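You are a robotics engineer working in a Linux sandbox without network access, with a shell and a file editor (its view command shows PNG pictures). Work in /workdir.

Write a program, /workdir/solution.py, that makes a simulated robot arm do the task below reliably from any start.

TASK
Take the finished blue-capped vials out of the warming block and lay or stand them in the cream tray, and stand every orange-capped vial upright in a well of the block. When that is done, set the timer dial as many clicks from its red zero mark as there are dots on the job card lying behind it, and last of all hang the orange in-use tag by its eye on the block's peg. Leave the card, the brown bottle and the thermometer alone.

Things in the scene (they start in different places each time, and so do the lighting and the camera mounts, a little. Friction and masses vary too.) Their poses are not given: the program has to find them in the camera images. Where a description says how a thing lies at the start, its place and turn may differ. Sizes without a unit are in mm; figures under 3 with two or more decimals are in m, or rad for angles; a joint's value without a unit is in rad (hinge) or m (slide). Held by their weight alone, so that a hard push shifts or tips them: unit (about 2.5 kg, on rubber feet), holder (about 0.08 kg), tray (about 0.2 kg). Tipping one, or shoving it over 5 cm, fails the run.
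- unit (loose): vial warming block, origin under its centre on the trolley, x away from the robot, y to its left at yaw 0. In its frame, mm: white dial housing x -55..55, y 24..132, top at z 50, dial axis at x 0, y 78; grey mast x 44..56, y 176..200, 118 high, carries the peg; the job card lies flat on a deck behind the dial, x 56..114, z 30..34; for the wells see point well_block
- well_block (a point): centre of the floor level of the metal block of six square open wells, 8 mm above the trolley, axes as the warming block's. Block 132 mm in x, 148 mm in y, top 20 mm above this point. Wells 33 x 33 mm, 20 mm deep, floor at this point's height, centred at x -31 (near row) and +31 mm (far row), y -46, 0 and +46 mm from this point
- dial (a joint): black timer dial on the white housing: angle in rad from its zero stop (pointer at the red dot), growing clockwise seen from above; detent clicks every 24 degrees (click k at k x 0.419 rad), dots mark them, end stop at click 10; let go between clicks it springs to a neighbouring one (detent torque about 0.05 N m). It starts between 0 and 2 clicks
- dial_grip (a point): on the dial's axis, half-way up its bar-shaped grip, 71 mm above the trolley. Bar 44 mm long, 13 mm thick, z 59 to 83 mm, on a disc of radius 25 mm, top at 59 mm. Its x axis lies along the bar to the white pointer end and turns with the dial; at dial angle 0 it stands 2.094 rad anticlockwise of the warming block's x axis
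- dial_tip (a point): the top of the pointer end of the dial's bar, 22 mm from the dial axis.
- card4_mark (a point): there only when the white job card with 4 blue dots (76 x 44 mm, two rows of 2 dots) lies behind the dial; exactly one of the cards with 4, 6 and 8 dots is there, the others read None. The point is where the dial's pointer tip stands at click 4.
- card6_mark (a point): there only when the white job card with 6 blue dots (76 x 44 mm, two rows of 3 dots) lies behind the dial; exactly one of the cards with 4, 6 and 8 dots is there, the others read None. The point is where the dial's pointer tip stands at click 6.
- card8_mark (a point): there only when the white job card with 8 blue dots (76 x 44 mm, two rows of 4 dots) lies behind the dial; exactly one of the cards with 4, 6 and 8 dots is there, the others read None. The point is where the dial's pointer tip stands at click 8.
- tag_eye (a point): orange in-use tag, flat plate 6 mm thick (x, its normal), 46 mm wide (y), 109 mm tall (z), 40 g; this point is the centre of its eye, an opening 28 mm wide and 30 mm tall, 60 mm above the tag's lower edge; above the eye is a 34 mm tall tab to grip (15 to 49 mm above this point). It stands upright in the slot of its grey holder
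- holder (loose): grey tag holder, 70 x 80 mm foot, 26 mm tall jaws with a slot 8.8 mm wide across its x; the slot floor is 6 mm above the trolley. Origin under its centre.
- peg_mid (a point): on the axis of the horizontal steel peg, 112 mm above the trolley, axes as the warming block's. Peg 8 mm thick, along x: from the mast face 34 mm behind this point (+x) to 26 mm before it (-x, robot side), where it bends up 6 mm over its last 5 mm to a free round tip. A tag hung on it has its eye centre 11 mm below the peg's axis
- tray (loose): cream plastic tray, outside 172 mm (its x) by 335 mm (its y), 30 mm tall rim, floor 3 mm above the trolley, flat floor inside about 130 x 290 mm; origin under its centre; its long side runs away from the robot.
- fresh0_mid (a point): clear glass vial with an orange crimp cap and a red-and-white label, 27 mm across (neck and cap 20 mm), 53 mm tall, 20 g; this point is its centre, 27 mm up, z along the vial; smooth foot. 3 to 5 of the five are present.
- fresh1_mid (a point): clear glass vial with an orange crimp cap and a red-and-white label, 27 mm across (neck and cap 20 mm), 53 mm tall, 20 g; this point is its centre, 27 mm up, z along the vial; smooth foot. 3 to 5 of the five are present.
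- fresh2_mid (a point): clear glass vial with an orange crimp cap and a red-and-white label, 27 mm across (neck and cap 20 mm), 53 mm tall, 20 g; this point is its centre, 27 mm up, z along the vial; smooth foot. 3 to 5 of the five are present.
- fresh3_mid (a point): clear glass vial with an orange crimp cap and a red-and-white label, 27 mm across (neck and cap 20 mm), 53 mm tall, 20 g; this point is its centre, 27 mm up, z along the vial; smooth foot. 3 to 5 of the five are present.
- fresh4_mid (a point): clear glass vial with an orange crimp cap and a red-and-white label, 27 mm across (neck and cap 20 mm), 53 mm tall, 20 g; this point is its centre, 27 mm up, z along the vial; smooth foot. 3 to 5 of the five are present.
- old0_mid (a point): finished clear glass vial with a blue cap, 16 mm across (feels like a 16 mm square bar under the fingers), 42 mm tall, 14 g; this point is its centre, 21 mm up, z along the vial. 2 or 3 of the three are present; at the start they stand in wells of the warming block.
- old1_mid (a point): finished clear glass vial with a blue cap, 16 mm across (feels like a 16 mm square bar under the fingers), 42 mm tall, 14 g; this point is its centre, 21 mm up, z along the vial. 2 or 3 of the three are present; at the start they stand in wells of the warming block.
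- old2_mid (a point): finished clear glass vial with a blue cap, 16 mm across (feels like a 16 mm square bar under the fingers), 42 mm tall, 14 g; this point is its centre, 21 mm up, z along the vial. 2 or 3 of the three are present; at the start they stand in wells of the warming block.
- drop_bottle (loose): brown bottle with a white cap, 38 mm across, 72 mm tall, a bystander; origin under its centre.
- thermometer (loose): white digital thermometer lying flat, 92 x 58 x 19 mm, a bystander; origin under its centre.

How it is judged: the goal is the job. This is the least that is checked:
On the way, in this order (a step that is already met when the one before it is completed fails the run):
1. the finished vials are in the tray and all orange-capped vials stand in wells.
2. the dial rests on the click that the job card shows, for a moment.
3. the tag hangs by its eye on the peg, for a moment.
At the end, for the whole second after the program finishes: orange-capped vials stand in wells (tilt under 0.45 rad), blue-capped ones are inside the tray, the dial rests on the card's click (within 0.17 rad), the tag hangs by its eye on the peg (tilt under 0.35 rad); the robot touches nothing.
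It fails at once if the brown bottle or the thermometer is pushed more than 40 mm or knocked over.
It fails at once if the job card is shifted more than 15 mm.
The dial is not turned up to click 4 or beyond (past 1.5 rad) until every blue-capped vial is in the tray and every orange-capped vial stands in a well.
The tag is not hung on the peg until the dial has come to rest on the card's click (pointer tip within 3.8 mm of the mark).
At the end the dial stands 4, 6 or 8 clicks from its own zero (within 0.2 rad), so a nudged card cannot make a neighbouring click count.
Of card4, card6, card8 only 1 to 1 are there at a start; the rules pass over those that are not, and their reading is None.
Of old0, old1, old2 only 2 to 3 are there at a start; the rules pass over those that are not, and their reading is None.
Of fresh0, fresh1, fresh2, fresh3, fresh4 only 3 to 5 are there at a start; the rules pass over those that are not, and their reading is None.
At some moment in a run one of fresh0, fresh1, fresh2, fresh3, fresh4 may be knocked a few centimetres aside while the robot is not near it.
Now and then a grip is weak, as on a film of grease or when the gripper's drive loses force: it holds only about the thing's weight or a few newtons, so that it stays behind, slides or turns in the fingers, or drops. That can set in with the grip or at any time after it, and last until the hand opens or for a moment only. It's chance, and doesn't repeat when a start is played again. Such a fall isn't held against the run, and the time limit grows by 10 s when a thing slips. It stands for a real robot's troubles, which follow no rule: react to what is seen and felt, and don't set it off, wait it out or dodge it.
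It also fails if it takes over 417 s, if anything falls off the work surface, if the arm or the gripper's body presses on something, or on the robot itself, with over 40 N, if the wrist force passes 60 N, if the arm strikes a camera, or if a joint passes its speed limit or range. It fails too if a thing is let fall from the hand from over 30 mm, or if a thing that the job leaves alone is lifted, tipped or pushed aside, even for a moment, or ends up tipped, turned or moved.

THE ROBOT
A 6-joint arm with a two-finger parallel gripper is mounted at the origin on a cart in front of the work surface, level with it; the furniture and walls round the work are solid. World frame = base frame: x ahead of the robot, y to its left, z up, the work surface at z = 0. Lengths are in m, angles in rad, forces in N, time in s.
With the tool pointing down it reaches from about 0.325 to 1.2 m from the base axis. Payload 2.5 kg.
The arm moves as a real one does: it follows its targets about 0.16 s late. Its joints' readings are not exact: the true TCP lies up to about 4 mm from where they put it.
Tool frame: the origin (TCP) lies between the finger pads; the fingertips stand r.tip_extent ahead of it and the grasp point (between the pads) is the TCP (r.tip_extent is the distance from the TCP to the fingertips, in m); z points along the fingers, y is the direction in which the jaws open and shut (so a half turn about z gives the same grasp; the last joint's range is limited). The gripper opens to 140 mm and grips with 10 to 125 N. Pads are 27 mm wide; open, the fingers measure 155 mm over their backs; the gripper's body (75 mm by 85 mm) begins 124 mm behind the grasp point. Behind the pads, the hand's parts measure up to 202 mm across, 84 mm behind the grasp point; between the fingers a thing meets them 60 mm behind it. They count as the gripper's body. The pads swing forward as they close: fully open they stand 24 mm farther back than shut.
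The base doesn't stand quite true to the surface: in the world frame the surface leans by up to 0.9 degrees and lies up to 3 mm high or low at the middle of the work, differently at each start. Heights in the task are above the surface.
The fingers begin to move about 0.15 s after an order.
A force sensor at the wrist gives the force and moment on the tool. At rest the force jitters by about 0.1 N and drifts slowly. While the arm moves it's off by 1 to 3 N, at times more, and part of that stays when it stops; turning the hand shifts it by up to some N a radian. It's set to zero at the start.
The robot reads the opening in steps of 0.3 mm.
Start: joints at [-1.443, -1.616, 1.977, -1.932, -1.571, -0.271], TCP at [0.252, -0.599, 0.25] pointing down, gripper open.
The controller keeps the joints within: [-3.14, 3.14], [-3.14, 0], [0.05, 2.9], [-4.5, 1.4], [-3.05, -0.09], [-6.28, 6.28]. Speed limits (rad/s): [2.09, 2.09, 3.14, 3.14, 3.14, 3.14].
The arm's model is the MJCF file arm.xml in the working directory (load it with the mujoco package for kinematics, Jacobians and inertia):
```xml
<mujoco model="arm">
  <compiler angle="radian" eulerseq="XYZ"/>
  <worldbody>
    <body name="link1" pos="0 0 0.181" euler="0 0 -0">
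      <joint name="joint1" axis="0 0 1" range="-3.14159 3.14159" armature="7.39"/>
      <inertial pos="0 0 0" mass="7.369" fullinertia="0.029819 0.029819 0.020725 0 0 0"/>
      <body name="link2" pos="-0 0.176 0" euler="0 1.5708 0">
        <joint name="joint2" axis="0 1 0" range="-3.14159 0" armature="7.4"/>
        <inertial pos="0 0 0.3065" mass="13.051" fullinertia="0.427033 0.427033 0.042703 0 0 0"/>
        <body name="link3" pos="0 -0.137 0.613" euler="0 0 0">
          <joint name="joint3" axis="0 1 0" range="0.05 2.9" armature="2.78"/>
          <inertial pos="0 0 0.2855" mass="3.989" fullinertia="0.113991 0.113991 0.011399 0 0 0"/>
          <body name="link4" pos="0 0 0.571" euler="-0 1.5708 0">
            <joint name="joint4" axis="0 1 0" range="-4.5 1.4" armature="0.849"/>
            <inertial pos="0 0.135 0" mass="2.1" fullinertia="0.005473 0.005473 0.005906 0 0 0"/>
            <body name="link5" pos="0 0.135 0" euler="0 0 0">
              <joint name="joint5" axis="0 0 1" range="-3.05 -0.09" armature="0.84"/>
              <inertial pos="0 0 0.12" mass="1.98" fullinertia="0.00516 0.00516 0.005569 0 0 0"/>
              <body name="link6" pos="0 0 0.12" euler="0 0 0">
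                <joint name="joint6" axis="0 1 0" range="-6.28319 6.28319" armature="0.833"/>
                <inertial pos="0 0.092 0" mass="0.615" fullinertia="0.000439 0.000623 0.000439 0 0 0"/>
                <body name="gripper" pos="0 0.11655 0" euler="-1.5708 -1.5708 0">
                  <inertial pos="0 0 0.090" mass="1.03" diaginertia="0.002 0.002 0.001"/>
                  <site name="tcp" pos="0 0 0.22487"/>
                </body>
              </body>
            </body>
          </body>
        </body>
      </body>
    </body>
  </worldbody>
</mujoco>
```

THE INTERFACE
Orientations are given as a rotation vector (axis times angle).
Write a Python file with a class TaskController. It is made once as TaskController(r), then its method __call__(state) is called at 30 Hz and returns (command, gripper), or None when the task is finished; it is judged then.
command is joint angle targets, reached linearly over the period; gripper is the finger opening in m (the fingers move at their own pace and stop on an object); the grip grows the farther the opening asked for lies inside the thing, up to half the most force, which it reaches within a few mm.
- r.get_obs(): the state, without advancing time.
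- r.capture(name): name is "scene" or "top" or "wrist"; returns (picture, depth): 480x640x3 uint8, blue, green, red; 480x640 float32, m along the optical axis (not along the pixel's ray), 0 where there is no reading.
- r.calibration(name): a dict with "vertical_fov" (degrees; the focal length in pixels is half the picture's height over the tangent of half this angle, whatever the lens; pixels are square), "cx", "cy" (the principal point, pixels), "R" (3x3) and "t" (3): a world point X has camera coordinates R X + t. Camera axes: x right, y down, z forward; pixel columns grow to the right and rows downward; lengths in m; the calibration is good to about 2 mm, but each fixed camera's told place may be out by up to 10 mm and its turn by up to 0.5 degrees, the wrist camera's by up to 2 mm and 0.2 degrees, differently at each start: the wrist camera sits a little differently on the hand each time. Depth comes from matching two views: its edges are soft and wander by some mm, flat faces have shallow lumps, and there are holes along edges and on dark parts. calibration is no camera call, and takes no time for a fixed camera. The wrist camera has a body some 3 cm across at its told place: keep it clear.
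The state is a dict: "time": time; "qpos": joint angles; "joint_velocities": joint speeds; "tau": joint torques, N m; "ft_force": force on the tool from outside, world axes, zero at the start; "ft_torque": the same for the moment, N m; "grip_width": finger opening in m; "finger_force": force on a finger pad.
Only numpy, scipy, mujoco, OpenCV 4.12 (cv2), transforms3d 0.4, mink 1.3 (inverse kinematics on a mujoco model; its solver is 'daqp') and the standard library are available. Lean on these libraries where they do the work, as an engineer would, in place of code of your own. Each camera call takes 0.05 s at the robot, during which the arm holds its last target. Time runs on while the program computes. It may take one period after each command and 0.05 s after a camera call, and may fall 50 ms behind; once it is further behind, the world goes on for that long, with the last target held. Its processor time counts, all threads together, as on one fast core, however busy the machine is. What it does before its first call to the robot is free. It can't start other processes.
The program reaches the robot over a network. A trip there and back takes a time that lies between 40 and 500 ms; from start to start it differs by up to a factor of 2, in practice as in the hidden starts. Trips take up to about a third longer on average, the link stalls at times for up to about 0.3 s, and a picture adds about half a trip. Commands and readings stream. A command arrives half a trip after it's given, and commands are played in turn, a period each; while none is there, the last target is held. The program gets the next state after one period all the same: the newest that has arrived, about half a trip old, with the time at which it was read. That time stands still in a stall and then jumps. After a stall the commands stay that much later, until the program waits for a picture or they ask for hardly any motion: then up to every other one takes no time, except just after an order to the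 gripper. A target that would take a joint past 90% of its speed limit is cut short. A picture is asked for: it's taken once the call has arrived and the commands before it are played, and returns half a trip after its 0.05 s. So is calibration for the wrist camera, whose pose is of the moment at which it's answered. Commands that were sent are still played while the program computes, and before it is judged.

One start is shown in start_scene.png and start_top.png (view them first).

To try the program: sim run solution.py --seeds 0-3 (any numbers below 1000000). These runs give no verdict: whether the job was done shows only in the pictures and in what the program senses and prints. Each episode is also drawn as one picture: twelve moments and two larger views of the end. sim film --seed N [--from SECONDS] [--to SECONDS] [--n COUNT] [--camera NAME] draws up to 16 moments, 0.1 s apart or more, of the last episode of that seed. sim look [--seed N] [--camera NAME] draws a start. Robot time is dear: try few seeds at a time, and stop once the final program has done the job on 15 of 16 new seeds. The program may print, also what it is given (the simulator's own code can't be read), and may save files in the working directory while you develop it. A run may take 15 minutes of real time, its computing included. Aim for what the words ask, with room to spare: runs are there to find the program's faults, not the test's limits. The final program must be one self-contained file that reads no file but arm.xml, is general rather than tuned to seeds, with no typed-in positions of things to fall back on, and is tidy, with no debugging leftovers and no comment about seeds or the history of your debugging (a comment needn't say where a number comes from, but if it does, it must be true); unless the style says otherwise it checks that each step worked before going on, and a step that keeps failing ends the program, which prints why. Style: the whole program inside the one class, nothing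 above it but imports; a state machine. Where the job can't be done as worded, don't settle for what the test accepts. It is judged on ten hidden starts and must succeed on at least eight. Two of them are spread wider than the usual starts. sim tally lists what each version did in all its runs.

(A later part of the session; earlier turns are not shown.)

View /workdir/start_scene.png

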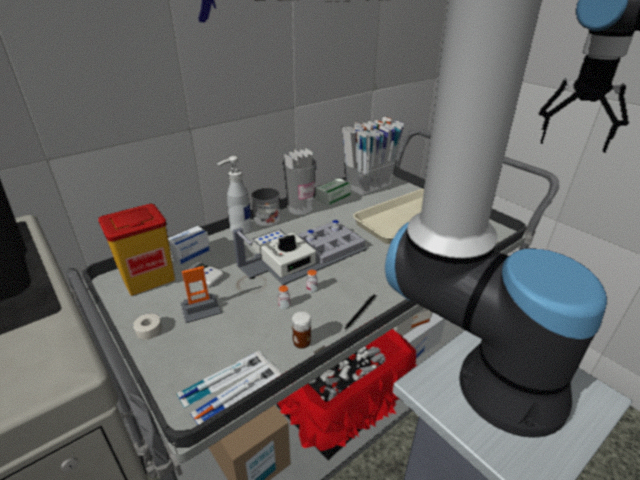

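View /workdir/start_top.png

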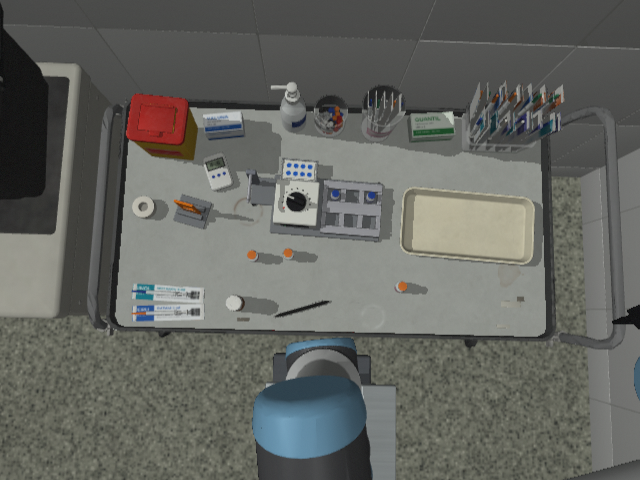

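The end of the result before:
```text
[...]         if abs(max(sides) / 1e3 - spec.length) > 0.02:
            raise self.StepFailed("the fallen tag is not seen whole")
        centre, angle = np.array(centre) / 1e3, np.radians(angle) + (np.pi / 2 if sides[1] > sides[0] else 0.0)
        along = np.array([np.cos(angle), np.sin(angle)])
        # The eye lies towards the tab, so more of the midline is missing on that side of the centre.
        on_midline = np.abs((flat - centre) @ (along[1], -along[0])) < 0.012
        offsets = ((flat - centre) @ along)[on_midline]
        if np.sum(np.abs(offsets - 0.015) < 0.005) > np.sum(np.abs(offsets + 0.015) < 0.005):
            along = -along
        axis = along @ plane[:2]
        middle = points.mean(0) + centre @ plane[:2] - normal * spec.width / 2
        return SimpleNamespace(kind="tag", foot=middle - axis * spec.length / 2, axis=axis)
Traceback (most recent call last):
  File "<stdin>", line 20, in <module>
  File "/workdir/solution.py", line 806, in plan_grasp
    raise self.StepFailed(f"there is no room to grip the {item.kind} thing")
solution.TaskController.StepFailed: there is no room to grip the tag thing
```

```bash
cd /workdir && wc -l solution.py && sed -n 1,420p solution.py
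```

```bash
cd /workdir && sed -n 420,850p solution.py
```

```bash
cd /workdir && sed -n 850,1300p solution.py; cat ed.py
```

```text
1299 solution.py
from types import SimpleNamespace

import cv2
import mink
import mujoco
import numpy as np
from scipy.optimize import least_squares
from scipy.spatial import cKDTree
from scipy.spatial.transform import Rotation


class TaskController:
    """Reloads the vial warming block, sets its timer and hangs the in-use tag.

    A state machine: each state is a generator that yields once per control period and
    returns the next state. A state whose check fails raises StepFailed, which leads to
    `recover`; too many setbacks without progress end the program.

    Places are in the work frame: the base frame, levelled so that z is the height above
    the trolley. A hand pose is (x, y, z, yaw, pitch) with the jaws always horizontal.
    An item (vial or tag) has a `foot` point and an `axis` from there to its top.
    """

    class StepFailed(Exception):
        """A step did not have the effect it should have."""

    # ---- the things (m, rad) ----
    KINDS = {
        "orange": SimpleNamespace(length=0.053, width=0.026, girth=0.0135, shoulder=0.039,
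                                  cap=0.010, grip=0.025),
        "blue": SimpleNamespace(length=0.042, width=0.016, girth=0.0105, shoulder=0.031,
                                cap=0.0088, grip=0.024),
        "tag": SimpleNamespace(length=0.109, width=0.006, girth=0.023, eye=0.060,
                               grip=0.082),
    }
    # HSV ranges. Glare pales a colour, and strong light turns orange towards yellow.
    COLOURS = {"orange": (((6, 105, 45), (17, 255, 255)), ((6, 80, 120), (15, 255, 255)),
                          ((18, 130, 120), (25, 255, 255))),
               "blue": (((100, 70, 35), (125, 255, 255)),)}
    # The warming block in its own frame, as boxes (x0, x1, y0, y1, top).
    UNIT_BOXES = (
        (-0.068, 0.068, -0.134, 0.134, 0.008),   # base plate
        (-0.010, 0.056, 0.132, 0.200, 0.008),    # foot of the mast
        (-0.066, 0.066, -0.134, 0.014, 0.028),   # well block
        (0.056, 0.114, 0.033, 0.123, 0.035),     # deck and job card
        (-0.055, 0.055, 0.024, 0.132, 0.050),    # dial housing
        (-0.020, 0.020, 0.058, 0.098, 0.083),    # dial
        (0.044, 0.056, 0.176, 0.200, 0.118),     # mast
        (-0.023, 0.044, 0.184, 0.192, 0.122),    # peg
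    )
    WELLS = np.array([(x, y - 0.060) for x in (0.031, -0.031) for y in (-0.046, 0.0, 0.046)])
    WELL_FLOOR, WELL_RIM = 0.008, 0.028
    DIAL = np.array([0.0, 0.078])
    DIAL_ZERO, CLICK, DOT_RING = 2.094, 0.419, 0.034
    HOUSING_TOP, BAR_BOTTOM, BAR_TOP, BAR_WIDTH = 0.050, 0.059, 0.083, 0.013
    CARD_TOP = 0.035
    PEG = np.array([0.010, 0.188, 0.112])
    TRAY_HALF = np.array([0.086, 0.1675])
    TRAY_FLOOR, TRAY_RIM = 0.003, 0.030
    FLANK_SEEN = 0.0122     # a held fresh vial's radius, as the depth picture shows it

    # ---- the robot's habits ----
    RATE = 30
    # How far inside a thing the jaws are sent. A lightly gripped thing that is pushed on its
    # support slides in the fingers before it overloads the wrist.
    LIGHT_GRIP, FIRM_GRIP = 0.0012, 0.003
    WEAK_GRIP = 3.5         # finger force, in N, below which a grip has faltered
    RELEASE_GAP = 0.003     # height above its support at which a thing is let go
    MIN_REACH = 0.33        # least distance of the wrist from the base axis
    MAX_PITCH = 0.96
    MAX_SETBACKS = 6
    # Camera offset from the dial (x, y), TCP height, and the hand's yaw in quarter turns.
    CALIBRATION_SHOTS = ((-0.08, 0.0, 0.16, -1), (0.0, 0.0, 0.25, -1), (-0.06, 0.0, 0.25, 1),
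                         (0.0, 0.0, 0.12, 1), (0.0, -0.10, 0.16, 0))
    CELL = 0.004            # height map resolution
    MAP_ORIGIN, MAP_SHAPE = np.array([0.24, -0.70]), (190, 350)

    def __init__(self, r):
        self.r = r
        self.model = mujoco.MjModel.from_xml_path("arm.xml")
        self.data = mujoco.MjData(self.model)
        self.ik_config = mink.Configuration(self.model)
        self.ik_task = mink.FrameTask("tcp", "site", position_cost=1.0, orientation_cost=0.3)
        self.pixels = np.mgrid[:480, :640][::-1].transpose(1, 2, 0).astype(np.float32)

        self.state = None
        self.q = self.pose = self.home = None
        self.opening = 0.06
        self.travel_z = 0.16                        # TCP height at which the empty hand clears the work
        self.tilt, self.level = np.eye(3), 0.0      # work frame relative to the base frame
        self.wrist_lens = self.hand_eye = self.top_lens = None
        self.top_shift = np.zeros(3)                # correction of the top camera's places
        self.rough_unit = self.unit = self.tray = None                # (x, y, yaw)
        self.background = self.scene = None
        self.clicks = None
        self.total = {"orange": 0, "blue": 0}
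        self.placed = {"orange": 0, "blue": 0}
        self.free_wells, self.in_tray, self.leads = [], [], []
        self.tag_lead = None
        self.surveyed = False                       # no vial was moved since the last survey
        self.dial_set = self.tag_hung = False
        self.item = self.held = None
        self.setbacks = 0
        self.machine = self.run()

    def __call__(self, state):
        self.state = state
        if self.held is not None and state["finger_force"] < self.WEAK_GRIP:
            self.held.faltered = True
        try:
            next(self.machine)
        except StopIteration:
            return None
        return self.q, self.opening

    def run(self):
        self.q = np.array(self.state["qpos"])
        position, axes = self.tool_frame(self.q)
        self.pose = np.r_[position, np.arctan2(axes[1, 0], axes[0, 0]), 0.0]
        self.home = self.pose.copy()
        step = self.survey
        while step is not None:
            try:
                step = yield from step()
            except (self.StepFailed, ValueError) as why:    # ValueError: a picture too poor to fit
                self.setbacks += 1
                print(f"{self.state['time']:.0f} s, {step.__name__}: {why}")
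                if self.setbacks > self.MAX_SETBACKS:
                    print(f"Giving up, as {step.__name__} keeps failing: {why}")
                    return
                step = self.recover

    # ------------------------------------------------------------------ states

    def survey(self):
        """With the arm out of the way, find everything roughly in the top camera."""
        yield from self.travel(self.home)
        yield from self.settle()
        view = self.top_view()
        heights = self.height_map(view.points[view.valid])
        if self.unit is None:
            self.tray = self.match(heights, self.tray_height, np.pi)
            self.rough_unit = self.unit = self.match(heights, self.unit_height, 2 * np.pi)
        caps, tag = self.orange_things(view)
        if tag is not None:
            self.tag_lead = tag
        if self.background is None:
            self.total["orange"] = len(caps)
            self.background = heights.copy()
            for cap in caps:
                self.background[np.linalg.norm(self.map_cells() - cap, axis=-1) < 0.028] = 0.0
        self.leads = list(caps)
        if sum(self.placed.values()) + len(caps) < sum(self.total.values()):
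            self.leads += [spot for spot in self.new_things(heights)
                           if all(np.linalg.norm(spot - cap) > 0.03 for cap in caps)]
        points = view.points[view.valid][::2]
        self.scene = points[(points[:, 2] > 0.012) & (points[:, 2] < 0.45)
                                 & (points[:, 0] > self.MAP_ORIGIN[0] + 0.02)
                                 & (np.linalg.norm(points[:, :2] - self.home[:2], axis=1) > 0.13)]
        self.surveyed = True
        if self.clicks is None:
            return self.calibrate
        if self.dial_set and not self.tag_hung:
            return self.find_tag
        return self.inspect_tray if self.placed["blue"] < self.total["blue"] else self.inspect_block

    def calibrate(self):
        """Look at the dial from three sides: trues up the wrist camera and reads the card."""
        shots, counts = [], []
        for x, y, height, quarter in self.CALIBRATION_SHOTS:
            spot = self.from_frame(self.unit, self.DIAL + (x, y))
            yield from self.travel(self.camera_over(spot, self.unit[2] + quarter * np.pi / 2, height))
            view = yield from self.wrist_view()
            shots.append((view, *self.track_unit(view)))
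            counts.append(self.count_card_dots(view))
        clicks = max(counts)       # glare or the picture's edge can hide dots, but not add any
        if clicks not in (4, 6, 8) or counts.count(clicks) < 2:
            raise self.StepFailed(f"the job card is unreadable, dots seen: {counts}")
        self.fit_hand_eye(shots)
        self.clicks = clicks
        shift = self.unit[:2] - self.rough_unit[:2]
        self.top_shift[:2] += shift
        self.tray[:2] += shift
        self.scene[:, :2] += shift
        self.leads = [lead + shift for lead in self.leads]
        if self.tag_lead is not None:
            self.tag_lead = self.tag_lead + shift
        self.background = cv2.warpAffine(
            self.background, np.c_[np.eye(2), shift[::-1] / self.CELL], self.MAP_SHAPE[::-1],
            borderValue=-0.05)
        return self.inspect_block

    def inspect_block(self):
        """See what is in the wells and choose what to do next."""
        centre = self.from_frame(self.unit, (0.0, -0.04))
        yield from self.travel(self.camera_over(centre, self.unit[2]))
        view = yield from self.wrist_view()
        self.track_unit(view)
        wells = self.from_frame(self.unit, self.WELLS)
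        vials = self.find_vials(view, wells.mean(0), 0.11)
        strays = [vial for vial in vials if not self.is_placed(vial)]
        seated = [vial for vial in vials if vial.kind == "orange" and self.is_placed(vial)]
        self.note_placed("orange", len(seated))
        self.total["blue"] = max(self.total["blue"], self.placed["blue"]
                                 + sum(vial.kind == "blue" for vial in strays))
        self.free_wells = [well for well in self.WELLS if self.well_is_empty(view, well)]
        if not strays and len(self.free_wells) + len(seated) < len(self.WELLS):
            raise self.StepFailed("a well holds something that is not recognised")
        if strays:
            self.item = max(strays, key=lambda vial: (vial.axis[2] < 1, vial.kind == "blue", -self.reach(vial.foot)))
            return self.pick if self.item.kind == "blue" and self.item.axis[2] == 1 else self.approach
        if self.leads:
            return self.follow_lead
        if not self.surveyed:
            return self.survey
        if self.placed != self.total:
            raise self.StepFailed(f"vials are missing: {self.placed} placed of {self.total}")
        if self.tag_hung:
            print("Done: vials changed, timer set, tag hung.")
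            return None
        return self.find_tag if self.dial_set else self.set_dial

    def inspect_tray(self):
        """Count the finished vials in the tray."""
        yield from self.travel(self.camera_over(self.tray[:2], self.nearest_yaw(self.tray[2], np.pi, self.unit[2])))
        view = yield from self.wrist_view()
        self.in_tray = [self.middle(vial)[:2] for vial in self.find_vials(view, self.tray[:2], 0.18)
                        if vial.kind == "blue" and self.is_placed(vial)]
        # A vial that lies against the tray's wall has no clear outline, but its blue shows.
        for blob in self.blobs(self.colour_mask(view, "blue") & (view.points[..., 2] < self.TRAY_RIM), 25):
            spot = self.on_plane(view, blob, 0.015).mean(0)
            if self.over_tray(spot, 0.008) and all(np.linalg.norm(spot - v) > 0.047 for v in self.in_tray):
                self.in_tray.append(spot)
        self.note_placed("blue", min(max(len(self.in_tray), self.placed["blue"]), self.total["blue"]))
        return self.inspect_block

    def follow_lead(self):
        """Take a close look at a place where the survey saw something."""
        block = self.from_frame(self.unit, self.WELLS.mean(0))
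        self.leads.sort(key=lambda lead: -np.linalg.norm(lead - block))
        self.item = SimpleNamespace(kind=None, foot=np.r_[self.leads.pop(), 0.0])
        return (yield from self.approach())

    def approach(self):
        """Measure the chosen vial from straight above."""
        spot = self.item.foot[:2]
        for _ in range(3):
            yield from self.travel(self.viewpoint(spot))
            view = yield from self.wrist_view()
            vials = [v for v in self.find_vials(view, spot, 0.10) if not self.is_placed(v)]
            if not vials:
                return self.follow_lead if self.leads else self.inspect_block
            self.item = min(vials, key=lambda v: np.linalg.norm(self.middle(v)[:2] - spot))
            if np.linalg.norm(self.middle(self.item)[:2] - spot) < 0.03:
                break
            spot = self.middle(self.item)[:2]
        return self.pick

    def pick(self):
        """Grip the measured item, lift it, and check that it came along."""
        item = self.item
        self.forget(item)
        grasp = self.plan_grasp(item)
        self.surveyed &= item.kind == "tag"
        self.opening = grasp.opening
        yield from self.travel(self.backed_off(grasp.pose, 0.05))
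        fallen_tag = item.kind == "tag" and item.axis[2] < 1
        if fallen_tag and self.middle(item)[2] < 0.006:
            # The plate is so thin that the fingertips have to find the trolley by touch.
            yield from self.move(grasp.pose + (0, 0, 0.001, 0, 0), speed=0.04, max_force=12)
            yield from self.touch_down(0.008, speed=0.0008)
            swing = self.pad_setback(grasp.opening) - self.pad_setback(grasp.width)
            yield from self.move(self.raised(swing * np.cos(grasp.pose[4])))
        else:
            yield from self.move(grasp.pose, speed=0.06, max_force=12)
        yield from self.close_on(grasp.width, self.FIRM_GRIP if fallen_tag else self.LIGHT_GRIP)
        axes = self.axes(self.pose)
        self.held = SimpleNamespace(kind=item.kind, foot=(item.foot - self.pose[:3]) @ axes,
                                    axis=item.axis @ axes, doubt=0.0, faltered=False,
                                    plumb=item.axis[2] == 1 and grasp.pose[4] == 0)
        lift = 0.034 if item.kind == "tag" or item.foot[2] > 0.005 else 0.02
        yield from self.move(self.raised(lift), speed=0.06, max_force=np.inf)
        gripped = self.held.foot
        yield from self.settle()
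        if item.kind == "tag" or self.held.faltered:
            yield from self.check_held()
        slide = self.held.foot[2] - gripped[2]
        if slide > 0.01 or self.state["finger_force"] < self.WEAK_GRIP:
            yield from self.move(self.raised(min(slide + 0.006 - lift, 0.0)), speed=0.03, max_force=8)
            yield from self.release()
            raise self.StepFailed("the grip is too weak to carry the thing")
        if item.kind == "blue":
            return self.put_in_tray
        if item.kind == "tag":
            return self.set_down if self.upright_pitch() is None else self.hang_tag
        return self.put_in_well if self.held.plumb else self.set_down

    def put_in_tray(self):
        """Lower the held finished vial on a free spot of the tray's floor."""
        spots = self.from_frame(self.tray, [(0.0, y) for y in np.arange(-0.09, 0.091, 0.01)])
        spot = max(spots, key=lambda s: (min([0.07] + [np.linalg.norm(s - t) for t in self.in_tray]),
                                         -np.linalg.norm(s - self.pose[:2])))
        yaw = self.nearest_yaw(self.tray[2] + np.pi / 2, np.pi)
        yield from self.carry(self.resting_pose(spot, self.TRAY_FLOOR, yaw, 0.0))
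        yield from self.check_held()
        yield from self.move(self.resting_pose(spot, self.TRAY_FLOOR + 0.015, yaw, 0.0), speed=0.08, max_force=8)
        yield from self.recheck_held()
        yield from self.move(self.resting_pose(spot, self.TRAY_FLOOR + 0.002 + self.held.doubt, yaw, 0.0),
                             speed=0.03, max_force=8)
        yield from self.release()
        return self.inspect_tray

    def put_in_well(self):
        """Stand the held fresh vial in an empty well, coming in from the front of the block."""
        well, yaw = self.plan_insertion()
        spot = self.from_frame(self.unit, well)
        porch = self.from_frame(self.unit, (-0.11, well[1]))
        yield from self.carry(self.resting_pose(porch, self.WELL_RIM, yaw, 0.0))
        yield from self.carry(self.resting_pose(spot, self.WELL_RIM, yaw, 0.0))
        yield from self.check_held()
        if not self.held.plumb:
            return self.set_down
        for nudge in ((0, 0), (0, 0.002), (0, -0.002), (0.002, 0), (-0.002, 0)):
            spot = self.from_frame(self.unit, well + nudge)
            yield from self.move(self.resting_pose(spot, self.WELL_RIM, yaw, 0.0), speed=0.05, max_force=8)
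            yield from self.recheck_held()
            if (yield from self.probe(self.resting_pose(spot, self.WELL_RIM - 0.005, yaw, 0.0), 3)):
                break
        else:
            raise self.StepFailed("the vial catches on the well's rim")
        yield from self.recheck_held()
        yield from self.move(self.resting_pose(spot, self.WELL_FLOOR, yaw, 0.0), speed=0.03, max_force=10)
        yield from self.release()
        return self.inspect_block

    def set_down(self):
        """Put the held item on a clear spot for a new grip, standing it up if the grip allows."""
        self.setbacks += 0.5
        kind = self.held.kind
        spot, yaw, pitch = self.plan_set_down()
        yield from self.carry(self.resting_pose(spot, 0.0, yaw, pitch))
        yield from self.move(self.resting_pose(spot, self.held.doubt, yaw, pitch), speed=0.04, max_force=8)
        yield from self.touch_down(self.held.doubt + self.RELEASE_GAP)
        yield from self.release()
        if kind == "tag":
            self.tag_lead = spot
            return self.find_tag
        self.item = SimpleNamespace(kind=kind, foot=np.r_[spot, 0.0])
        return self.approach

    def set_dial(self):
        """Read the dial; if it is not on the card's click, turn it there and read it again."""
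        above = self.from_frame(self.unit, self.DIAL)
        self.opening = 0.035
        yield from self.travel(self.camera_over(above, self.nearest_yaw(self.unit[2] + np.pi / 2, np.pi)))
        view = yield from self.wrist_view()
        self.track_unit(view)
        angle = self.read_dial(view)
        turn = self.clicks * self.CLICK - angle
        if abs(turn) < 0.12:
            self.dial_set, self.setbacks = True, 0
            return self.find_tag
        self.setbacks += 1
        if self.setbacks > self.MAX_SETBACKS:
            raise self.StepFailed(f"the dial stays at {angle / self.CLICK:.1f} clicks")
        bar = self.unit[2] + self.DIAL_ZERO - angle
        grip = np.r_[self.from_frame(self.unit, self.DIAL), self.BAR_BOTTOM + 0.006 + self.r.tip_extent,
                     self.nearest_yaw(bar, np.pi, turn / 2), 0.0]
        yield from self.travel(self.backed_off(grip, 0.035))
        yield from self.move(grip, speed=0.04, max_force=10)
        yield from self.close_on(self.BAR_WIDTH, self.FIRM_GRIP)
        yield from self.move(grip - (0, 0, 0, turn, 0), turn_speed=0.6, max_force=25)
        yield from self.release()
        return self.set_dial

    def find_tag(self):
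        """Measure the tag from above."""
        if self.tag_lead is None:
            raise self.StepFailed("the tag is not in sight")
        spot = self.tag_lead
        for _ in range(3):
            yield from self.travel(self.viewpoint(spot))
            self.item = self.measure_tag((yield from self.wrist_view()), spot)
            if self.is_placed(self.item):
                self.tag_hung = True
                return self.inspect_block
            if np.linalg.norm(self.middle(self.item)[:2] - spot) < 0.015:
                break
            spot = self.middle(self.item)[:2]
        return self.pick

    def hang_tag(self):
        """Thread the held tag's eye over the peg's bent tip and lower it on the peg."""
        before, rise = -0.065, 0.003
        self.travel_z = 0.20
        yield from self.carry(self.tag_pose(before, rise))
        yield from self.move(self.tag_pose(before, rise), speed=0.06, max_force=8)
        yield from self.check_held()
        yield from self.move(self.tag_pose(-0.032, rise), speed=0.06, max_force=8)
        try:
            yield from self.recheck_held()
            if not (yield from self.probe(self.tag_pose(-0.016, rise), 4)):
                raise self.StepFailed("the tag catches on the peg")
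            yield from self.move(self.tag_pose(0.014, rise), speed=0.04, max_force=8)
            yield from self.recheck_held()
            yield from self.move(self.tag_pose(0.014, -0.006), speed=0.02, max_force=8)
        except self.StepFailed:
            if self.held is not None:
                yield from self.move(self.tag_pose(before, rise), speed=0.04, max_force=np.inf)
            raise
        yield from self.touch_down(0.004)
        yield from self.release()
        self.tag_lead = self.from_frame(self.unit, self.PEG[:2])
        return self.find_tag

    def recover(self):
        """Get clear after a failed step, then take stock again."""
        yield from self.settle()
        if self.held is not None and self.jaws_hold():
            yield from self.move(self.raised(0.02), speed=0.05, max_force=np.inf)
```

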